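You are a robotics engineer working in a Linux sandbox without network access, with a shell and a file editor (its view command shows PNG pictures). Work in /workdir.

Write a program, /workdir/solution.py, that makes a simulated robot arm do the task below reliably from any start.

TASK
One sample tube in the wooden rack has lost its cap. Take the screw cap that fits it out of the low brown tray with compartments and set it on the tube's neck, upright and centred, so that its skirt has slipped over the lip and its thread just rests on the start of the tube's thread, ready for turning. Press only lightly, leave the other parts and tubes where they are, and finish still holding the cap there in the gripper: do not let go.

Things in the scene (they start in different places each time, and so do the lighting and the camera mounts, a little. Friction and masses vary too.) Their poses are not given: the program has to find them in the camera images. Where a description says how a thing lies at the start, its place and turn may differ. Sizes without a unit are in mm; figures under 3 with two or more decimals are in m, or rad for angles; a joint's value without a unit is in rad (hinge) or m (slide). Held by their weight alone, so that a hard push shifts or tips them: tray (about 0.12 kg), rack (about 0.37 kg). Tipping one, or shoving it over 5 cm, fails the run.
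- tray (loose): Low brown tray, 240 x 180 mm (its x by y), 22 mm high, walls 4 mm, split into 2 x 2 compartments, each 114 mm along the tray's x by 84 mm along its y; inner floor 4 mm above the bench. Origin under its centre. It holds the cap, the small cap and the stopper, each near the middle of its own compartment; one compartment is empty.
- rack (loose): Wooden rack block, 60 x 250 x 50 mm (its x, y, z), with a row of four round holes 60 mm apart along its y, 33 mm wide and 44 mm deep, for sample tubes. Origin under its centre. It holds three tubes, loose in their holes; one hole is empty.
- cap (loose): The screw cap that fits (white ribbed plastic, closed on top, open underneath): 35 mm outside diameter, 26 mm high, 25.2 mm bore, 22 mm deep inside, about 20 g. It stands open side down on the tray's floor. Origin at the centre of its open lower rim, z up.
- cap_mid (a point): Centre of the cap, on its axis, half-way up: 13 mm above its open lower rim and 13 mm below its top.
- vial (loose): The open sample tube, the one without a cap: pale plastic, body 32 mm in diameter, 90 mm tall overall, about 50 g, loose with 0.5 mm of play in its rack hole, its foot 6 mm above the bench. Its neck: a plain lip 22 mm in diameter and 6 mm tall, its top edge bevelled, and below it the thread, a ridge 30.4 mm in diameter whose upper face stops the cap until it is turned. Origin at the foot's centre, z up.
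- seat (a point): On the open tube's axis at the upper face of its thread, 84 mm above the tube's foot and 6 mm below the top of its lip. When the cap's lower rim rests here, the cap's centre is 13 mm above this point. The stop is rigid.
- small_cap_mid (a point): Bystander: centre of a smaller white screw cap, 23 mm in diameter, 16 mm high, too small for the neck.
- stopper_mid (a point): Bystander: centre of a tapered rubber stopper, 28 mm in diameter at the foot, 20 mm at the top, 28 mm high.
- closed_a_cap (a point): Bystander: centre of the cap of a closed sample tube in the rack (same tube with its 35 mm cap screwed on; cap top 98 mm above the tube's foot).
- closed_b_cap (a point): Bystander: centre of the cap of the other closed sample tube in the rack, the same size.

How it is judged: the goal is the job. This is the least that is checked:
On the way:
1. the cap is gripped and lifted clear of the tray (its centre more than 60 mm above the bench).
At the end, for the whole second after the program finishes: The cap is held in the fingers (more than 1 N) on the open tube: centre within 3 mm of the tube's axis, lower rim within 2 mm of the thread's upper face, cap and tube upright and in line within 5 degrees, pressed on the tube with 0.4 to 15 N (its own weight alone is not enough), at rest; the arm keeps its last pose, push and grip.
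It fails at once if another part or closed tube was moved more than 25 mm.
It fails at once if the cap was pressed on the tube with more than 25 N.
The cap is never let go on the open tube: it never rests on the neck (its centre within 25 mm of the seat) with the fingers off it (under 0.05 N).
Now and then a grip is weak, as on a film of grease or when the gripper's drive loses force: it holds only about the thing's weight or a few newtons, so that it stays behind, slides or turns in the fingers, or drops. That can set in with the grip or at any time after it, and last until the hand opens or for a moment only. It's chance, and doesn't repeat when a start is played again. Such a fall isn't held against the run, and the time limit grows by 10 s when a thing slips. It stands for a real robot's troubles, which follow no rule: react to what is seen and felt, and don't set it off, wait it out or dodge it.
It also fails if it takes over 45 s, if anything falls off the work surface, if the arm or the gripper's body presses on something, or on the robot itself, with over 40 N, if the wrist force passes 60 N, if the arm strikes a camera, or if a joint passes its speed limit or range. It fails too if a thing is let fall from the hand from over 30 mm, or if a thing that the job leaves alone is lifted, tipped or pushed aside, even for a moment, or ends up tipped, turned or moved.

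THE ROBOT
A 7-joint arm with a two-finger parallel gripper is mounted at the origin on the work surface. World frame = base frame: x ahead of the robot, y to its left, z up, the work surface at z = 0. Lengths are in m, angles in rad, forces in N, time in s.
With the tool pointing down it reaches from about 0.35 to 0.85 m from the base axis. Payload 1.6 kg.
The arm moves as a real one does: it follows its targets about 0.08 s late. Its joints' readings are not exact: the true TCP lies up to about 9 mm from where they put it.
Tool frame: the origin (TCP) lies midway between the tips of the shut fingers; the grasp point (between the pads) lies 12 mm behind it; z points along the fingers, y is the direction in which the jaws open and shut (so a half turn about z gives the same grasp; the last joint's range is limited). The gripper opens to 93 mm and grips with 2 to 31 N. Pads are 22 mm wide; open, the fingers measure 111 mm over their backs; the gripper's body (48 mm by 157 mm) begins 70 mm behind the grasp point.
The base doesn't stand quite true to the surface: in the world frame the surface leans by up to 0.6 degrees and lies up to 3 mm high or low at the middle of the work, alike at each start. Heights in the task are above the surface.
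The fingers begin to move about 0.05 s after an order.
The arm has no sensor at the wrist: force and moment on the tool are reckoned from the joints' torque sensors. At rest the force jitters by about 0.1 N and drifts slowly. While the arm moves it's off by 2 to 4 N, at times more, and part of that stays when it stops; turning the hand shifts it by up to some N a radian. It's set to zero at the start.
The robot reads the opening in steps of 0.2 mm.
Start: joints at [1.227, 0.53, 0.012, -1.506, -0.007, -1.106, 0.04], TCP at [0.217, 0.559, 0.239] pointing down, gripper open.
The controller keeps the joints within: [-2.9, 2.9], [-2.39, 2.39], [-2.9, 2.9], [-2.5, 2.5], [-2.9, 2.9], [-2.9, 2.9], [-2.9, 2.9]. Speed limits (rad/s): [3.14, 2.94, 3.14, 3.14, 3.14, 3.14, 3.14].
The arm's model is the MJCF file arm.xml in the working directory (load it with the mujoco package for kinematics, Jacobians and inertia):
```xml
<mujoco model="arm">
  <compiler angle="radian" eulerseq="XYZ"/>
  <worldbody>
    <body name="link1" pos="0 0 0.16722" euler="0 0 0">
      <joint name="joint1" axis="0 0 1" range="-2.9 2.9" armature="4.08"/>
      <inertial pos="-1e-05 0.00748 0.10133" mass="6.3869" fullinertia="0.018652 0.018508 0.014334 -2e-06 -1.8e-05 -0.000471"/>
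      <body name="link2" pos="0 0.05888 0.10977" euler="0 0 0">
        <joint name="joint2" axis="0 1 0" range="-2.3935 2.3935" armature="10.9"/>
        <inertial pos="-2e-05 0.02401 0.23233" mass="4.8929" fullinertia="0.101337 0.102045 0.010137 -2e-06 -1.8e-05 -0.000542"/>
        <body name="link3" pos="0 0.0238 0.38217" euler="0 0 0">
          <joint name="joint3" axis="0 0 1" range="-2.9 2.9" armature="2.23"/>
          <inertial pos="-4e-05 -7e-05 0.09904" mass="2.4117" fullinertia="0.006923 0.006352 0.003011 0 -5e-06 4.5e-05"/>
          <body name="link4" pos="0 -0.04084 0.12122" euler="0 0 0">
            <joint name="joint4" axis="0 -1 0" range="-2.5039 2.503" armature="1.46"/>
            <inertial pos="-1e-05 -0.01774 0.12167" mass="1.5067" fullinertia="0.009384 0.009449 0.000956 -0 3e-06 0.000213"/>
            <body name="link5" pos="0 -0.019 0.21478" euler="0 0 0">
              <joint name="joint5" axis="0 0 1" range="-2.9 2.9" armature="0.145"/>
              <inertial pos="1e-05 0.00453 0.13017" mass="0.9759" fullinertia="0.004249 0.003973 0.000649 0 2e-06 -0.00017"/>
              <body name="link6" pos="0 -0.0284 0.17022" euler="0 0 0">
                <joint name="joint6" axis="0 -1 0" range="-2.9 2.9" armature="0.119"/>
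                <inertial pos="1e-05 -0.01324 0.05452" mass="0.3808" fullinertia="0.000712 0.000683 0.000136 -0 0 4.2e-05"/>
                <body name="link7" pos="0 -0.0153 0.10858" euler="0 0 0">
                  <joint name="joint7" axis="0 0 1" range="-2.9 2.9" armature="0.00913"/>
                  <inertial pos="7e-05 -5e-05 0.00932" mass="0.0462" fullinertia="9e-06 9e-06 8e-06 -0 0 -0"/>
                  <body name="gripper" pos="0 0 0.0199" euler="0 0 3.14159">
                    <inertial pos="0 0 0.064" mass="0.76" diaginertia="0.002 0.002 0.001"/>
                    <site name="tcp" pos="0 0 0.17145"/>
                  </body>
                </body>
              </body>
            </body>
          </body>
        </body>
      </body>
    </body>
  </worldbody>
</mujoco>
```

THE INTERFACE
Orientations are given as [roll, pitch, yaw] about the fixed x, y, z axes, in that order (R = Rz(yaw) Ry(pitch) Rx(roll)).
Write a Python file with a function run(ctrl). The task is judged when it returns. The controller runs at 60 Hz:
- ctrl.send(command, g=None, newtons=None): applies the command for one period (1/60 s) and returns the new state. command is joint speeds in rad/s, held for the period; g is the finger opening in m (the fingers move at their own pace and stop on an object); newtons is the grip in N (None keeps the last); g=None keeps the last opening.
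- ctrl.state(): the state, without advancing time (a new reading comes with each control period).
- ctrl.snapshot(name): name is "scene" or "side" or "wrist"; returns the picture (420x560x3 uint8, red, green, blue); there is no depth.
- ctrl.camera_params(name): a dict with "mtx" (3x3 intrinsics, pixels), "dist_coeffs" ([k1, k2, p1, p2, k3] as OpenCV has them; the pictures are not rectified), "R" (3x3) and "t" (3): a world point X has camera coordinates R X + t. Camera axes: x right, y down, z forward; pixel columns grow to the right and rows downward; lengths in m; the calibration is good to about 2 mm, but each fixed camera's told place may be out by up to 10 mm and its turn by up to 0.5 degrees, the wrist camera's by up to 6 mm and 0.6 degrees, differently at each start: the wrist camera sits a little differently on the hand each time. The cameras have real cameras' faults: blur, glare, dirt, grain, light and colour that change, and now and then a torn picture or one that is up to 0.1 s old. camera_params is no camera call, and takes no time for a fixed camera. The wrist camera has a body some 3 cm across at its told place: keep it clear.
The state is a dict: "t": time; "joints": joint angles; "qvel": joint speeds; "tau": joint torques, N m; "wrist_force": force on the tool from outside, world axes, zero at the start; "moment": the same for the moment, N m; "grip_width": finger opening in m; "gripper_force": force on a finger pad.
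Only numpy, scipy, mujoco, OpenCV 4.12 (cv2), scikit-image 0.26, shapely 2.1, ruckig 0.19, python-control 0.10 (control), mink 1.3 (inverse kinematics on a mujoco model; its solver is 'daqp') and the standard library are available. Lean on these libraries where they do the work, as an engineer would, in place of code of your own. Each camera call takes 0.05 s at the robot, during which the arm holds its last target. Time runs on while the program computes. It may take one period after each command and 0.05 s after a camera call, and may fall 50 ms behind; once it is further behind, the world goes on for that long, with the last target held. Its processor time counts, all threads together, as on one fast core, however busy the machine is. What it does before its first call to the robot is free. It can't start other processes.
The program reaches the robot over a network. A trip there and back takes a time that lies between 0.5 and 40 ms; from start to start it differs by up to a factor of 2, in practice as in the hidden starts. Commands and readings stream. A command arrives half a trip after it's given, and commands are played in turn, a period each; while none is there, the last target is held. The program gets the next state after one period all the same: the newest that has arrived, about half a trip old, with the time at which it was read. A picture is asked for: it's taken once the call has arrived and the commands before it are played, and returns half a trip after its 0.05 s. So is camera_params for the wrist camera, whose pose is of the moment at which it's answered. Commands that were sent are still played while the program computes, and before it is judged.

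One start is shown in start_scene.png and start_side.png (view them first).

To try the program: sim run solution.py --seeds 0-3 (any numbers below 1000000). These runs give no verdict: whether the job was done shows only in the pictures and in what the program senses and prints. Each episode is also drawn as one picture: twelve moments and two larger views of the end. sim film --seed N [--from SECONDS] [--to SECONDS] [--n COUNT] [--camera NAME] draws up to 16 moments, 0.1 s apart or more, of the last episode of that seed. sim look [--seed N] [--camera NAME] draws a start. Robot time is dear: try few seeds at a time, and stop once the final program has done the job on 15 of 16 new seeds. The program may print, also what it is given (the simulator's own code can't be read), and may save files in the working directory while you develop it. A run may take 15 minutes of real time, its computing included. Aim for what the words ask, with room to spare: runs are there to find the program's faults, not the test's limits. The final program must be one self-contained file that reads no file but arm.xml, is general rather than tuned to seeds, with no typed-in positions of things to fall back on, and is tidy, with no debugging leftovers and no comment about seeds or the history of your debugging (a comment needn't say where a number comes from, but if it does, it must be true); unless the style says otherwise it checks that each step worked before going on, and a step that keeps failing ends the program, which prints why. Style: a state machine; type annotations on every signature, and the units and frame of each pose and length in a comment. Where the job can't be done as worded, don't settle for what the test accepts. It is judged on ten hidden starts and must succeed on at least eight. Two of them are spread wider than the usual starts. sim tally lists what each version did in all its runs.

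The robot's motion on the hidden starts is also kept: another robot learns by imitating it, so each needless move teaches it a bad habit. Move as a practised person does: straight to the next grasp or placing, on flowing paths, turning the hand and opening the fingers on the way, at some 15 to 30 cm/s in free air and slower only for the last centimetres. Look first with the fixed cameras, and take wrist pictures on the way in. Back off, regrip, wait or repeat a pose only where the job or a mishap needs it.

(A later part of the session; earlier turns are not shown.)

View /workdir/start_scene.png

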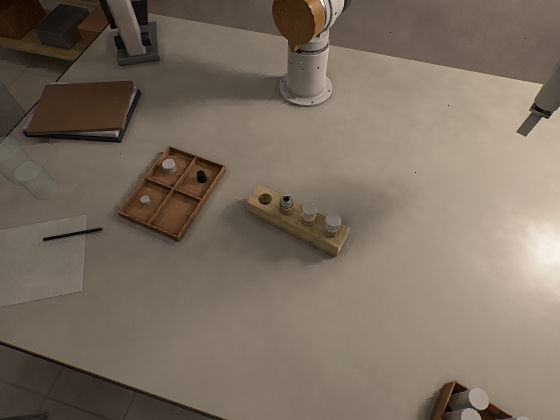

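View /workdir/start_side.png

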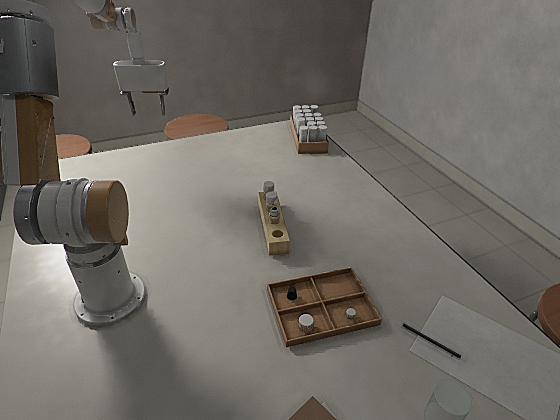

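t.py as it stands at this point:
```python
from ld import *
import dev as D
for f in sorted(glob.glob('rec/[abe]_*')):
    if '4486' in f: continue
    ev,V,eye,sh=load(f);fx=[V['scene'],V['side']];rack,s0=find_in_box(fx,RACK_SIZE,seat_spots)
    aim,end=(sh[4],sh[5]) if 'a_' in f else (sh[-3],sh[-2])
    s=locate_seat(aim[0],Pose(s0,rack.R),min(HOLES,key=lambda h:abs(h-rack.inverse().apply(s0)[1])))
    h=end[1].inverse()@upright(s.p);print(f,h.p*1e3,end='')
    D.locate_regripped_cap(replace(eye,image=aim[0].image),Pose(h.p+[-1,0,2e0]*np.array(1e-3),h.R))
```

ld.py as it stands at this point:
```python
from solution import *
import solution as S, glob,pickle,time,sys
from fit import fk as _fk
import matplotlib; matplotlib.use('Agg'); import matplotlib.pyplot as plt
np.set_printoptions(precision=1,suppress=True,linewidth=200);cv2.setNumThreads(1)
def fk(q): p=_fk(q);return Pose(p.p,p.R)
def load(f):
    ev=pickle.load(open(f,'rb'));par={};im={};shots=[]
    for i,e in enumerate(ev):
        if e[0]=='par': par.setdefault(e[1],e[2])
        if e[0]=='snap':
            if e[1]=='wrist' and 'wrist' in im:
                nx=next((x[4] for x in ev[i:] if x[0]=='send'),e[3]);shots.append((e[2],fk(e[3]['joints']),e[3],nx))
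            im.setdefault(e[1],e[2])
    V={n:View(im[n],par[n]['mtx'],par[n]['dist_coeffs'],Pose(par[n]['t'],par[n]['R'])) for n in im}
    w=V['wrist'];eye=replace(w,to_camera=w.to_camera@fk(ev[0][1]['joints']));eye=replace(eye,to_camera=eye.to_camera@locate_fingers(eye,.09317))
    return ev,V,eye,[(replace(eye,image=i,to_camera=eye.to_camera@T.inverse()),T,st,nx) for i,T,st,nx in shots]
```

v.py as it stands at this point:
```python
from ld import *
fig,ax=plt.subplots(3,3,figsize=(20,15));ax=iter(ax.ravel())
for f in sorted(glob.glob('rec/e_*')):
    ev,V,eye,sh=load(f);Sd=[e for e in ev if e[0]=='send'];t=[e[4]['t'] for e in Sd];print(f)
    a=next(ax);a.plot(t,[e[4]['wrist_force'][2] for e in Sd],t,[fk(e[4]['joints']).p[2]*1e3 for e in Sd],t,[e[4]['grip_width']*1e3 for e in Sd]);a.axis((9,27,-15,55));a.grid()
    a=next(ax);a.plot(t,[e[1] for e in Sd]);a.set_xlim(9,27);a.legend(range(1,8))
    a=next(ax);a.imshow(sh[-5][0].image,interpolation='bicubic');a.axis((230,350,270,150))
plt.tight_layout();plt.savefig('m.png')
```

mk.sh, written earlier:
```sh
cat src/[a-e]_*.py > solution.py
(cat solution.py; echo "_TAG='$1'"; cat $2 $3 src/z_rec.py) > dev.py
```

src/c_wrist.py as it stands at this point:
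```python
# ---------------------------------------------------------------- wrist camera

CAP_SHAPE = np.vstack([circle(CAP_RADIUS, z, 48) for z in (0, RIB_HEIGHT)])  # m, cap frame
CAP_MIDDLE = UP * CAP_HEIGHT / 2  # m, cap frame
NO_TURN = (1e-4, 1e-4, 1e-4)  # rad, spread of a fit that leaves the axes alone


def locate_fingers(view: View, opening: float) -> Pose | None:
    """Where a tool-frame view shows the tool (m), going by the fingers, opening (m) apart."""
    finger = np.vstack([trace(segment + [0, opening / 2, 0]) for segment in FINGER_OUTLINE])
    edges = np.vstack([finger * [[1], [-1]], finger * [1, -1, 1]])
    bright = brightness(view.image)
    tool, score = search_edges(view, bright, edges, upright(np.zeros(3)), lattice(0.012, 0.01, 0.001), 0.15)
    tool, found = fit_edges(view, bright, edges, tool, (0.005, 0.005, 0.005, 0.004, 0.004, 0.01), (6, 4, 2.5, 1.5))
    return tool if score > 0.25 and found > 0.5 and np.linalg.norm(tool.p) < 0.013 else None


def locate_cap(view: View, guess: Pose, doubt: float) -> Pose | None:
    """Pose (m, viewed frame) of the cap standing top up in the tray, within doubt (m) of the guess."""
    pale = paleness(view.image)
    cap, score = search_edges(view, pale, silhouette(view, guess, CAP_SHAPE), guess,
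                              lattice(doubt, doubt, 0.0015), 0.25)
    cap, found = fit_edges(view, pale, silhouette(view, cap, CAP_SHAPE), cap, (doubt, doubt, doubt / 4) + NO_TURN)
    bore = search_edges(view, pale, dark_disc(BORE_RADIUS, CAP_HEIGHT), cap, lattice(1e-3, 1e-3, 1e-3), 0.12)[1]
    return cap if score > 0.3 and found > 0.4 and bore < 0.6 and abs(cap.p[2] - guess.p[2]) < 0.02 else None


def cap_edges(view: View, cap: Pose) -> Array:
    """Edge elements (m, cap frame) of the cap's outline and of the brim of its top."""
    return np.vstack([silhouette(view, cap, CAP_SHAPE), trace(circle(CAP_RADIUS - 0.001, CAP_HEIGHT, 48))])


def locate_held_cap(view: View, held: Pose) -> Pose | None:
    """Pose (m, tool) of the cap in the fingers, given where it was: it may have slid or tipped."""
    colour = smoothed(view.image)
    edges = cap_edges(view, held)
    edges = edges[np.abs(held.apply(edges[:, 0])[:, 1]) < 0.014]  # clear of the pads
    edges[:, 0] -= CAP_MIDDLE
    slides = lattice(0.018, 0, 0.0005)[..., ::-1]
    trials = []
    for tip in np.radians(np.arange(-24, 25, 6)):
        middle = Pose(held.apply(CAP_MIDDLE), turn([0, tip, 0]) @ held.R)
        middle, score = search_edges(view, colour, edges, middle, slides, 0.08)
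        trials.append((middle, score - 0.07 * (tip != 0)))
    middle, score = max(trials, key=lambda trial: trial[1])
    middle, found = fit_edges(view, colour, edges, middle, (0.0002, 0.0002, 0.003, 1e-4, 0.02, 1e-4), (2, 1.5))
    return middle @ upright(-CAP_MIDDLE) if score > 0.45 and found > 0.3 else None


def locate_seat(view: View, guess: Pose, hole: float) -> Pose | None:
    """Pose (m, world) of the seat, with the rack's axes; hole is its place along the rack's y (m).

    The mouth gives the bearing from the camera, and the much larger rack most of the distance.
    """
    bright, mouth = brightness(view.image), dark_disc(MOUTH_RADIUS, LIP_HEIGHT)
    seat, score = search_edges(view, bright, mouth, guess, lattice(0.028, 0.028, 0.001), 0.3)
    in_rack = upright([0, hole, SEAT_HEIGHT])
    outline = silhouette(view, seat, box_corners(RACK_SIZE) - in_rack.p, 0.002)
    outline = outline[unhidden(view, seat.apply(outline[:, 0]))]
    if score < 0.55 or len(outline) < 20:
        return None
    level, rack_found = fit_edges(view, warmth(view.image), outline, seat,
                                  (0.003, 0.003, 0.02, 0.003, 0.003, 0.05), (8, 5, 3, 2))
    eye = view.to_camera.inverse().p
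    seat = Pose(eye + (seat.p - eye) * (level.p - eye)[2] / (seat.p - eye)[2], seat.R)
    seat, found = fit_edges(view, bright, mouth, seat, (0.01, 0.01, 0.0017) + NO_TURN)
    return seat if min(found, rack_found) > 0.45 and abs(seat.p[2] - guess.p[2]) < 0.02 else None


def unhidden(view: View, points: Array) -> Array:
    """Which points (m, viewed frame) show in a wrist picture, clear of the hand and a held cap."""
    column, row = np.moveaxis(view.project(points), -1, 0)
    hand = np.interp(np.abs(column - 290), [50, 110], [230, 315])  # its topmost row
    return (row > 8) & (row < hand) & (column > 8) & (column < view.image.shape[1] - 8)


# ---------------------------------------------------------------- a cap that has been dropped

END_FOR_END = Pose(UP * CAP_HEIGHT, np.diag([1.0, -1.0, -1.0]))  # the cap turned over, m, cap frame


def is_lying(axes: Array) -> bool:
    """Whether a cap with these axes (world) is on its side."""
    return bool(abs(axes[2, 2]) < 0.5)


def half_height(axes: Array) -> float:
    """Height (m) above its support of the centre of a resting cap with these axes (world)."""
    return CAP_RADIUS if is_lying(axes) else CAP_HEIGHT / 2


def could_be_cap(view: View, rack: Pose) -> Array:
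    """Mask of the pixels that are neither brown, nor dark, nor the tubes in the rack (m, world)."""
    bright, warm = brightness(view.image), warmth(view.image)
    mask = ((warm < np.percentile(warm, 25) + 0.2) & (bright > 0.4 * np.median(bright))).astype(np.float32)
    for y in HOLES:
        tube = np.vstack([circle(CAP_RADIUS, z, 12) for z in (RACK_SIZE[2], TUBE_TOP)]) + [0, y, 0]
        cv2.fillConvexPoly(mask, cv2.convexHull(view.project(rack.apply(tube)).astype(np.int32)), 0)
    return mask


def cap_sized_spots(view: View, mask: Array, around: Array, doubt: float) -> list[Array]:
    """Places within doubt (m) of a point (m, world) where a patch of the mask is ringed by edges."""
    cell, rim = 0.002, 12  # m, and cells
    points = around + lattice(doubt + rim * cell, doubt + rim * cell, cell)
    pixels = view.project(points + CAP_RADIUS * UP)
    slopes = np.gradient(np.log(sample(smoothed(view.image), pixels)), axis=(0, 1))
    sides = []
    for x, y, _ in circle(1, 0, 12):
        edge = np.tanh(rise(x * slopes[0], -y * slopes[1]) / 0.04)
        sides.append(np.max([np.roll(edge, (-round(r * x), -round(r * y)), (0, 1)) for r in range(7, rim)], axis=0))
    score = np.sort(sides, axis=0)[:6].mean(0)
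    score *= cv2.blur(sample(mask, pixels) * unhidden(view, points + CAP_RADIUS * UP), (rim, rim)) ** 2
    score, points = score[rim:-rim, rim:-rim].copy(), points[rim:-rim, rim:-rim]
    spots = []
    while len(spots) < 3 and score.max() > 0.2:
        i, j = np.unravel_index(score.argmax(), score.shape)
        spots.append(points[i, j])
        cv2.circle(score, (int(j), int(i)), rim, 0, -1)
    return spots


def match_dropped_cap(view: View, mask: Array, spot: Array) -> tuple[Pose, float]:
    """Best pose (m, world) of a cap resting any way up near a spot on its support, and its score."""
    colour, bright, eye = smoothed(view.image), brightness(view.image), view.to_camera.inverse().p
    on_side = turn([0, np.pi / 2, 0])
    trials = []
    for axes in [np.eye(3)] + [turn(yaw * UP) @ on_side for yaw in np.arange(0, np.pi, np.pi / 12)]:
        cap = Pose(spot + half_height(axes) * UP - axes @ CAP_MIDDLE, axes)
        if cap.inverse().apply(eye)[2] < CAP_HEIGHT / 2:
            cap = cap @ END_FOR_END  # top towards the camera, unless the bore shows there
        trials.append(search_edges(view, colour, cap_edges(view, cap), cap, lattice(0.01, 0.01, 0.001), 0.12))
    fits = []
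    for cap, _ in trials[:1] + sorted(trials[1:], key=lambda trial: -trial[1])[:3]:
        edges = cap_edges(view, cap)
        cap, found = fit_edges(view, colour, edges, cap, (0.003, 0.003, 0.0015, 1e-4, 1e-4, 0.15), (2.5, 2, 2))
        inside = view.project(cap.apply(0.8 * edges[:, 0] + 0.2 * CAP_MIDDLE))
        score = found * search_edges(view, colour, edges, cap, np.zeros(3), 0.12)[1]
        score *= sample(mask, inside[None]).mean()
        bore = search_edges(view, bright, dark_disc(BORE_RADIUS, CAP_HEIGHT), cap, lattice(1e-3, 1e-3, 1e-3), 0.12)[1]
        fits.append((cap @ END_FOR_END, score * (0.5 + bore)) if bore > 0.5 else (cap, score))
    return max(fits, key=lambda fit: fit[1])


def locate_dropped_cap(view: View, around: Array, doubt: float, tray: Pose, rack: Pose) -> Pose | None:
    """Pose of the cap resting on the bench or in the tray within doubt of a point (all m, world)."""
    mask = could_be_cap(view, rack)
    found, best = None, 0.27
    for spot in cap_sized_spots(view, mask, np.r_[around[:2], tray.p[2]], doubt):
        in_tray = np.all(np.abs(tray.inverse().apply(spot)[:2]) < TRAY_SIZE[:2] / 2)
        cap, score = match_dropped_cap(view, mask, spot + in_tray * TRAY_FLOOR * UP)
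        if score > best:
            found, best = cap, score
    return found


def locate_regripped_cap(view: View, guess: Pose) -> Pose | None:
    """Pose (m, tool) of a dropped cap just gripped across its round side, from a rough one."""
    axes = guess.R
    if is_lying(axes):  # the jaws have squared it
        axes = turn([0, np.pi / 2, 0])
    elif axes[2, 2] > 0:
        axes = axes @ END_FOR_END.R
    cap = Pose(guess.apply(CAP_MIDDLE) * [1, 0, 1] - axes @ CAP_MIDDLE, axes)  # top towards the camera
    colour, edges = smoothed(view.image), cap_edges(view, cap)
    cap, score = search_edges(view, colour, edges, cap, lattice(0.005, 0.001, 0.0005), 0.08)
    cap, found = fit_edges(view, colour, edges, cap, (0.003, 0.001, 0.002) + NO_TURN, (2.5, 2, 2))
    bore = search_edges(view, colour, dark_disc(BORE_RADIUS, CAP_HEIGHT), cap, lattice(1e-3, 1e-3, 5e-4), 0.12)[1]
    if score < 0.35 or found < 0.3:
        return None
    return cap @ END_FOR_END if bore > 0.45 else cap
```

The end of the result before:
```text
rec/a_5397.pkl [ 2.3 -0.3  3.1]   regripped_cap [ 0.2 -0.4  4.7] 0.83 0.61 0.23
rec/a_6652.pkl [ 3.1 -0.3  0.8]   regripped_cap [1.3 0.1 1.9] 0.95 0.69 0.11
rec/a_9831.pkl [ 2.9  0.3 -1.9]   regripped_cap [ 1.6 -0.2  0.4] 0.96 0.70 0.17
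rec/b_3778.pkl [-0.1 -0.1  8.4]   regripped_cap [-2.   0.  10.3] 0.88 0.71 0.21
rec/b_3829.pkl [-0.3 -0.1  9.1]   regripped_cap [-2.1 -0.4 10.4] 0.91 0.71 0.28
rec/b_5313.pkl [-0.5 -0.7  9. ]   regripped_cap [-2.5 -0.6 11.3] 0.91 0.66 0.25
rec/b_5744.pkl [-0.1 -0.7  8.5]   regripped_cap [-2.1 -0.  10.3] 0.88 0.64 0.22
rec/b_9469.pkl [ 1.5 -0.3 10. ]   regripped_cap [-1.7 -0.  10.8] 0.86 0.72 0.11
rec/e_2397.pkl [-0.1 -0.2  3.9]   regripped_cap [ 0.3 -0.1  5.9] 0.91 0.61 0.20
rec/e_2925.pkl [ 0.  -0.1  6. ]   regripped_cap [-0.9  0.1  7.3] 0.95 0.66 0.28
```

```bash
cd /workdir; sed -i 's/circle(CAP_RADIUS - 0.001, CAP_HEIGHT, 48)/circle(BRIM_RADIUS, CAP_HEIGHT, 48)/' src/c_wrist.py; sed -i "s/^BORE_RADIUS = .*/BRIM_RADIUS = 0.016  # the cap's flat top\n&/" src/a_head.py; sh mk.sh f src/y_trace.py; python t.py
for o in 0.003 -0.003; do cat > src/x_off.py <<E

_aim = Job.aim
def _a(s):
    r = _aim(s)
    if not s.misses: s.seat = Pose(s.seat.p + $o * s.arm.target.R[:, 0], s.seat.R)
    return r
Job.aim = _a
E
sh mk.sh o$o src/y_trace.py src/x_off.py; echo OFFSET $o; sim run dev.py --seeds 20-21 | grep -v 'drawn\|^       cap '; done
```

```text
rec/a_5397.pkl [ 2.3 -0.3  3.1]   regripped_cap [ 0.5 -0.5  4. ] 0.84 0.60 0.22
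rec/a_6652.pkl [ 3.1 -0.3  0.8]   regripped_cap [1.7 0.  1.1] 0.95 0.69 0.11
rec/a_9831.pkl [ 2.9  0.3 -1.9]   regripped_cap [ 1.9 -0.3 -0.3] 0.93 0.70 0.18
rec/b_3778.pkl [-0.1 -0.1  8.4]   regripped_cap [-2.   0.1 10.2] 0.89 0.67 0.21
rec/b_3829.pkl [-0.3 -0.1  9.1]   regripped_cap [-1.9 -0.9  9.7] 0.90 0.67 0.28
rec/b_5313.pkl [-0.5 -0.7  9. ]   regripped_cap [-1.6 -1.   9.7] 0.91 0.61 0.24
rec/b_5744.pkl [-0.1 -0.7  8.5]   regripped_cap [-1.6 -0.1  9.3] 0.86 0.62 0.24
rec/b_9469.pkl [ 1.5 -0.3 10. ]   regripped_cap [-1.4 -0.1 10.1] 0.86 0.68 0.11
rec/e_2397.pkl [-0.1 -0.2  3.9]   regripped_cap [ 1.1 -0.3  4.6] 0.90 0.67 0.20
rec/e_2925.pkl [ 0.  -0.1  6. ]   regripped_cap [-0.5  0.   6.3] 0.89 0.64 0.28
OFFSET 0.003
seed 20: ran (44.79 s, 0.31 s of it while the program computed)
  peaks (forces smoothed over 0.04 s; joint_speed as a share of its limit): {'wrist_N': 11.51, 'joint_speed': 0.24}
  printed:
       seat [418.7 315.9  94. ] 0.99 0.95 0.92
       seat [418.7 315.9  94. ] 0.99 0.94 0.92
       held_cap [-0.2 -0.1  7.4] 0.70 0.70 0.69 0.73
       held_cap [-1.5  0.   6.9] 0.66 0.67 0.67 0.66
       held_cap [-1.4  0.1  6.7] 0.66 0.68 0.68 0.66
       held_cap [-1.4  0.1  6.7] 0.66 0.68 0.67 0.62
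    9.4 s, CHECK: the cap is not firm in the fingers: rim +4.9 mm from the thread, 1.2 mm off the axis, pressed with 8.8 N, gripped with 31 N
      9.4 BACK_OFF
       held_cap [-1.1  0.1  6.9] 0.68 0.69 0.71 0.65
      10.7 PUT_DOWN
       seat [418.4 315.7  93.4] 0.98 0.94 0.83
       seat [418.4 315.7  93.5] 0.99 0.95 0.79
       held_cap [-0.   0.1  6.6] 0.71 0.70 0.68 0.78
       held_cap [-1.4  0.2  6.3] 0.66 0.68 0.68 0.58
       held_cap [-1.3  0.2  6.3] 0.66 0.68 0.67 0.57
       held_cap [-1.4  0.1  6.4] 0.66 0.67 0.67 0.56
    20.2 s, CHECK: the cap is not firm in the fingers: rim +4.7 mm from the thread, 1.2 mm off the axis, pressed with 8.5 N, gripped with 31 N
      20.2 BACK_OFF
       held_cap [-1.2  0.2  6.1] 0.69 0.68 0.68 0.58
      21.4 PUT_DOWN
       seat [418.4 315.6  93.3] 0.98 0.94 0.77
       seat [418.4 315.6  93.4] 0.98 0.95 0.75
       held_cap [0.  0.1 6.6] 0.70 0.69 0.67 0.75
       held_cap [-1.3  0.2  6.3] 0.64 0.66 0.65 0.65
       held_cap [-1.3  0.2  6.4] 0.64 0.66 0.65 0.58
       held_cap [-1.3  0.2  6.3] 0.64 0.66 0.65 0.65
    30.9 s, CHECK: the cap is not firm in the fingers: rim +5.0 mm from the thread, 1.2 mm off the axis, pressed with 8.4 N, gripped with 31 N
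      30.9 BACK_OFF
       held_cap [-1.1  0.2  6.1] 0.71 0.70 0.70 0.59
      32.2 PUT_DOWN
       seat [418.5 315.8  94. ] 0.98 0.95 0.75
       seat [418.5 315.8  94.1] 0.98 0.94 0.75
       held_cap [-0.2  0.1  6.9] 0.72 0.71 0.68 0.69
       held_cap [-0.5  0.1  6.5] 0.68 0.67 0.65 0.69
    42.0 s, CHECK: the cap is not on the thread: rim +4.9 mm from the thread, 0.2 mm off the axis, pressed with 6.9 N, gripped with 25 N
    Giving up: CHECK keeps failing.
       end 42.0 s; Fz after [7.8 7.8 7.7 7.7 7.7 7.8 7.8 7.7]
    rec o0.003_0527
seed 21: ran (15.65 s, 0.26 s of it while the program computed)
  peaks (forces smoothed over 0.04 s; joint_speed as a share of its limit): {'wrist_N': 6.08, 'joint_speed': 0.23}
  printed:
       seat [569.8 312.5  96.2] 0.99 0.95 0.98
       seat [569.8 312.5  96.3] 0.99 0.96 0.96
       held_cap [-0.9  0.1  8.5] 0.64 0.65 0.64 0.66
       held_cap [-0.8  0.1  9. ] 0.70 0.67 0.60 0.43
    8.9 s, CHECK: the cap is not on the thread: rim +4.1 mm from the thread, 0.5 mm off the axis, pressed with 6.5 N, gripped with 25 N
      8.9 BACK_OFF
       seat [569.7 312.7  95.8] 0.99 0.99 0.83
       seat [569.7 312.7  95.6] 0.99 0.98 0.92
       held_cap [-0.9  0.2  8.4] 0.71 0.70 0.68 0.64
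       held_cap [-0.9 -0.   7.8] 0.68 0.64 0.64 0.54
    The cap is on the tube: rim -0.3 mm from the thread, 1.5 mm off the axis, pressed with 6.8 N, gripped with 25 N.
       end 12.9 s; Fz after [6.9 6.9 6.8 6.8 6.9 6.9 6.8 6.8]
    rec o0.003_6841
2 run
OFFSET -0.003
seed 20: ran (12.77 s, 0.23 s of it while the program computed)
  peaks (forces smoothed over 0.04 s; joint_speed as a share of its limit): {'wrist_N': 5.6, 'joint_speed': 0.24}
  printed:
       seat [418.6 315.8  94. ] 0.99 0.95 0.88
       seat [418.6 315.8  94. ] 0.99 0.94 0.88
       held_cap [-0.2 -0.1  7.1] 0.72 0.69 0.68 0.73
       held_cap [-0.1 -0.1  7. ] 0.71 0.71 0.66 0.68
    The cap is on the tube: rim -0.4 mm from the thread, 0.4 mm off the axis, pressed with 6.5 N, gripped with 25 N.
       end 10.1 s; Fz after [7.2 7.2 7.2 7.2 7.2 7.2 7.2 7.2]
    rec o-0.003_0527
seed 21: ran (25.66 s, 0.23 s of it while the program computed)
  peaks (forces smoothed over 0.04 s; joint_speed as a share of its limit): {'wrist_N': 6.06, 'joint_speed': 0.23}
  printed:
       seat [569.8 312.4  96.4] 0.99 0.94 0.92
       seat [569.8 312.6  96.3] 0.99 0.93 0.98
       held_cap [-0.8  0.1  8.9] 0.65 0.65 0.64 0.63
       held_cap [-0.7  0.2  5.5] 0.70 0.67 0.63 0.58
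       held_cap [-0.7  0.1  5.3] 0.70 0.67 0.64 0.63
       held_cap [-0.7  0.1  5.2] 0.69 0.66 0.65 0.58
    10.8 s, CHECK: the push does not hold: rim -2.4 mm from the thread, 0.4 mm off the axis, pressed with 1.9 N, gripped with 24 N
       held_cap [-0.7  0.1  3.7] 0.70 0.68 0.64 0.56
    12.0 s, CHECK: the cap is not on the thread: rim -4.2 mm from the thread, 0.4 mm off the axis, pressed with 6.3 N, gripped with 31 N
      12.0 BACK_OFF
       held_cap [-0.8  0.1  3.7] 0.63 0.63 0.61 0.59
      13.4 PUT_DOWN
       seat [570.1 312.9  96.5] 0.98 0.96 0.90
       seat [570.2 312.8  96.2] 0.98 0.97 0.96
       held_cap [-0.5 -0.   7.2] 0.69 0.70 0.68 0.57
       held_cap [-0.5 -0.2  7. ] 0.72 0.69 0.69 0.43
    The cap is on the tube: rim +2.1 mm from the thread, 2.0 mm off the axis, pressed with 5.0 N, gripped with 25 N.
       end 22.9 s; Fz after [5.5 5.5 5.5 5.5 5.6 5.5 5.5 5.6]
    rec o-0.003_6841
2 run
```

```bash
cd /workdir; cat > v.py <<'E'
from ld import *
fig,ax=plt.subplots(4,2,figsize=(20,14))
for k,f in enumerate(['rec/o-0.003_6841.pkl','rec/o0.003_6841.pkl']):
    ev,V,eye,sh=load(f);Sd=[e[4] for e in ev if e[0]=='send'];t=[e['t'] for e in Sd];z=[fk(e['joints']).p[2]*1e3 for e in Sd]
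    ax[0,k].plot(t,z);ax[0,k].set_ylim(94,114);ax[1,k].plot(t,[e['wrist_force'] for e in Sd]);ax[2,k].plot(t,z);ax[2,k].set_ylim(5,18);ax[3,k].plot(t,[(e['gripper_force'],e['grip_width']*1e3) for e in Sd])
    for s in sh: ax[2,k].axvline(s[2]['t'],lw=.5,c='r')
for a in ax.ravel(): a.grid()
plt.tight_layout();plt.savefig('m.png')
E
python v.py
```

View /workdir/m.png

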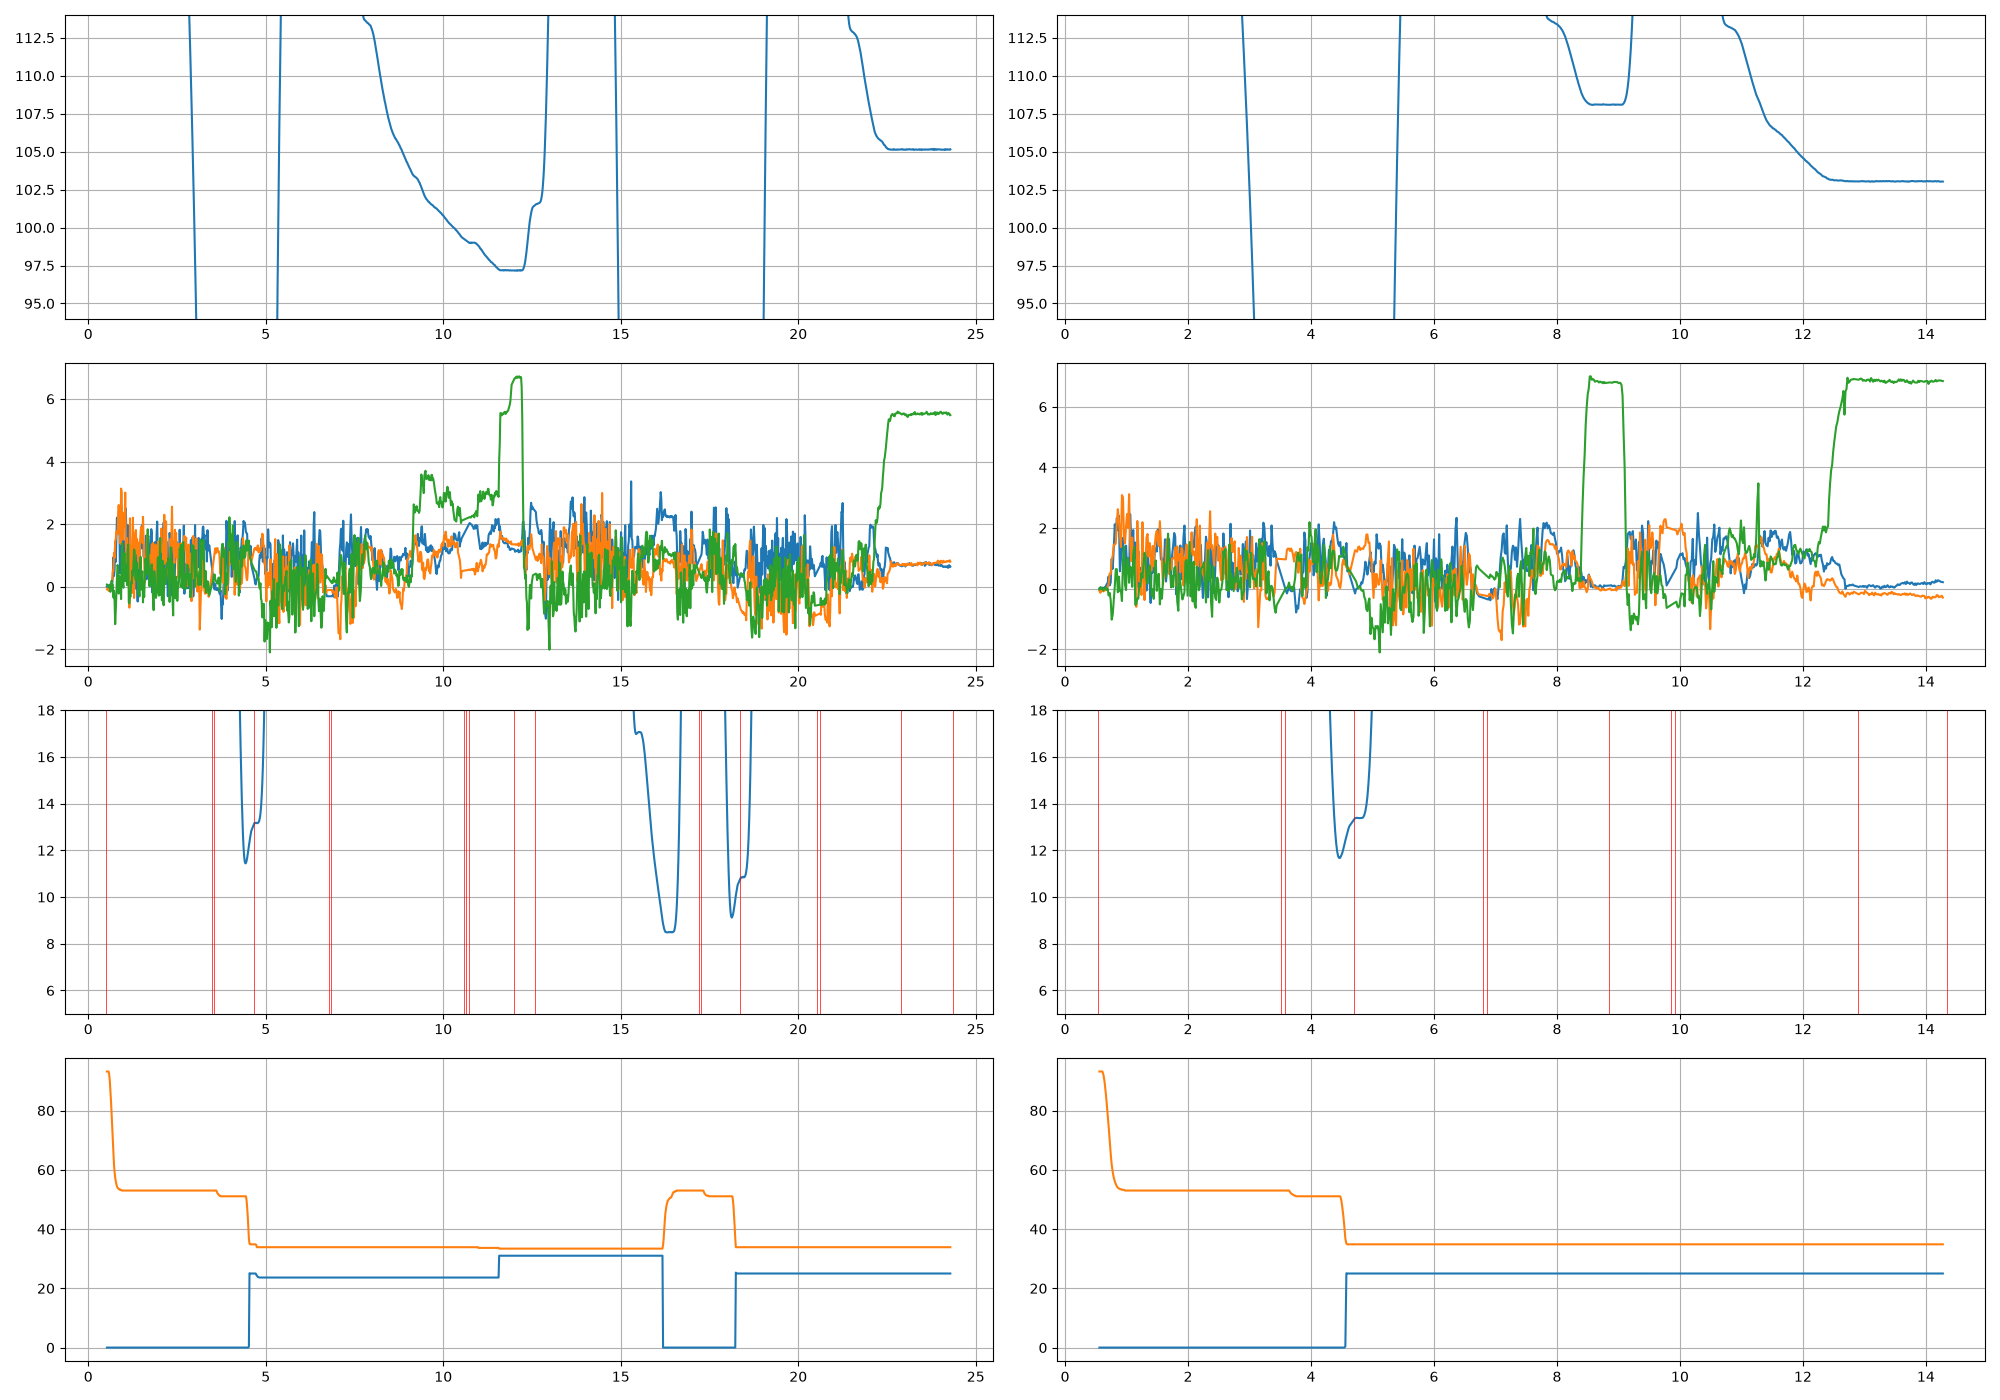

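```bash
cd /workdir; cat > t.py <<'E'
from ld import *
def walls():
    L=[]
    for x,y in COMPARTMENTS:
        L.append(trace(np.array([[x+i*.057,y+j*.042,.022] for i,j in((-1,-1),(-1,1),(1,1),(1,-1),(-1,-1))]),.003))
    L.append(trace(np.array([[i*.12,j*.09,.022] for i,j in((-1,-1),(1,-1),(1,1),(-1,1),(-1,-1))]),.003))
    return np.vstack(L)
W=walls()
fig,ax=plt.subplots(3,2,figsize=(20,20));ax=iter(ax.ravel());A=[]
for f in sorted(glob.glob('rec/[abo]*')):
    if '4486' in f: continue
    ev,V,eye,sh=load(f);fx=[V['scene'],V['side']]
    tray,c0=find_in_box(fx,TRAY_SIZE,cap_spots);rack,s0=find_in_box(fx,RACK_SIZE,seat_spots);h=min(HOLES,key=lambda h:abs(h-rack.inverse().apply(s0)[1]))
    G=[i for i,s in enumerate(sh) if s[1].p[2]<.02 and s[2]['gripper_force']>10 and not sh[i-1][2]['gripper_force']>10]
    s=locate_seat(sh[G[0]+2][0],Pose(s0,rack.R),h)
    D={'0527':None,'6841':.0897}.get(f[-8:-4],0) or (sh[-1][1].p[2]-sh[G[0]][1].p[2] if 'o0' not in f else D0)
    if 'o-0.003_0527' in f: D0=D
    z=s.p[2]-D
    for g in G:
        row=[]
        for v in(sh[g-(2 if 'a_' in f else 1)][0],sh[g][0]):
            c=locate_cap(v,upright(c0),.028);E=silhouette(v,c,CAP_SHAPE);c2=fit_edges(v,paleness(v.image),E,c,(.05,)*3+NO_TURN,(4,4))[0]
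            T=Pose(tray.p+c.p-c0,tray.R);o=T.inverse().apply(c.p);T=Pose(c.p,tray.R)
            E=silhouette(v,T,box_corners(TRAY_SIZE)-o,.003);E=E[unhidden(v,T.apply(E[:,0]))]
            T1,q=fit_edges(v,warmth(v.image),E,T,(.002,.002,.002,.003,.003,.03),(8,5,3))
            E=W-[o,0*o];E=E[unhidden(v,T1.apply(E[:,0]))]
            T2,q2=fit_edges(v,smoothed(v.image),E,T1,(.002,.002,.003,.003,.003,.03),(3,2.5,2,2))
            row+=[(x.p[2]-z)*1e3 for x in(c,c2,T1,T2)]+[q2*10]
            if f[-8:-4] in('9831','5313','9469'): a=next(ax);a.imshow(v.image);a.plot(*v.project(T2.apply(E[:,0])).T,'r.',ms=2)
        print(f,'%.1f'%(z*1e3),np.array(row));A.append(row)
print(np.mean(A,0));print(np.std(A,0))
plt.tight_layout();plt.savefig('m.png')
E
python t.py
```

View /workdir/m.png

```text
rec/a_5397.pkl 4.8 [ 1.1  1.2 -1.  -2.   7.7 -0.5 -0.9  0.2  1.3  5.5]
rec/a_6652.pkl 5.1 [-0.2 -0.1 -0.6 -0.2  6.4 -0.4 -1.  -1.3 -2.7  6.7]
rec/a_9831.pkl 6.8 [-3.9 -4.  -5.  -5.9  7.6 -2.9 -3.4 -2.9 -1.8  6.9]
rec/b_3778.pkl 5.2 [-0.9 -1.2 -2.2 -1.2  7.5 -1.1 -1.1 -3.2 -2.6  7. ]
rec/b_3829.pkl 5.6 [ 0.5  0.6 -1.1 -1.6  8.2 -0.5 -1.6 -1.1 -2.4  7.4]
rec/b_5313.pkl 6.2 [-0.6 -0.9 -0.9 -1.4  8.6 -1.8 -2.2 -3.5 -3.2  5.6]
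rec/b_5744.pkl 6.2 [ 0.2 -0.4 -2.5 -2.3  7.4 -2.3 -3.1 -2.7 -2.8  7.5]
rec/b_9469.pkl 4.3 [ 0.3  0.7 -0.6 -0.4  6.8  0.7  0.3 -1.1 -2.2  6.3]
rec/o-0.003_0527.pkl 4.7 [-0.8 -0.9 -1.2 -1.1  7.1  0.7  0.1 -0.1  1.6  4.7]
rec/o-0.003_6841.pkl 6.6 [-0.9 -1.1 -2.  -1.9  7.1 -1.5 -2.2 -1.7 -1.7  7.1]
rec/o-0.003_6841.pkl 6.6 [-3.1 -3.5 -3.7 -3.   7.5 -1.9 -2.6 -1.5  1.2  7. ]
rec/o0.003_0527.pkl 4.9 [-0.8 -0.7 -1.2 -1.1  7.4  0.7  0.  -0.1  1.7  5.3]
rec/o0.003_0527.pkl 4.9 [-1.9 -2.1 -2.6 -2.3  7.3  0.5 -0.1  0.4 -0.7  4.2]
rec/o0.003_0527.pkl 4.9 [-1.4 -1.5 -2.5 -2.2  7.1  0.5  0.1  0.2  2.7  6.7]
rec/o0.003_0527.pkl 4.9 [-1.2 -1.3 -2.6 -2.1  6.7  0.4  0.1  0.7  2.5  6.7]
rec/o0.003_6841.pkl 6.5 [-1.1 -1.3 -2.1 -1.9  7.1 -1.4 -1.9 -1.7  1.3  7.4]
[-0.9 -1.  -2.  -1.9  7.3 -0.7 -1.2 -1.2 -0.5  6.4]
[1.2 1.3 1.2 1.2 0.5 1.1 1.2 1.3 2.1 1. ]
```

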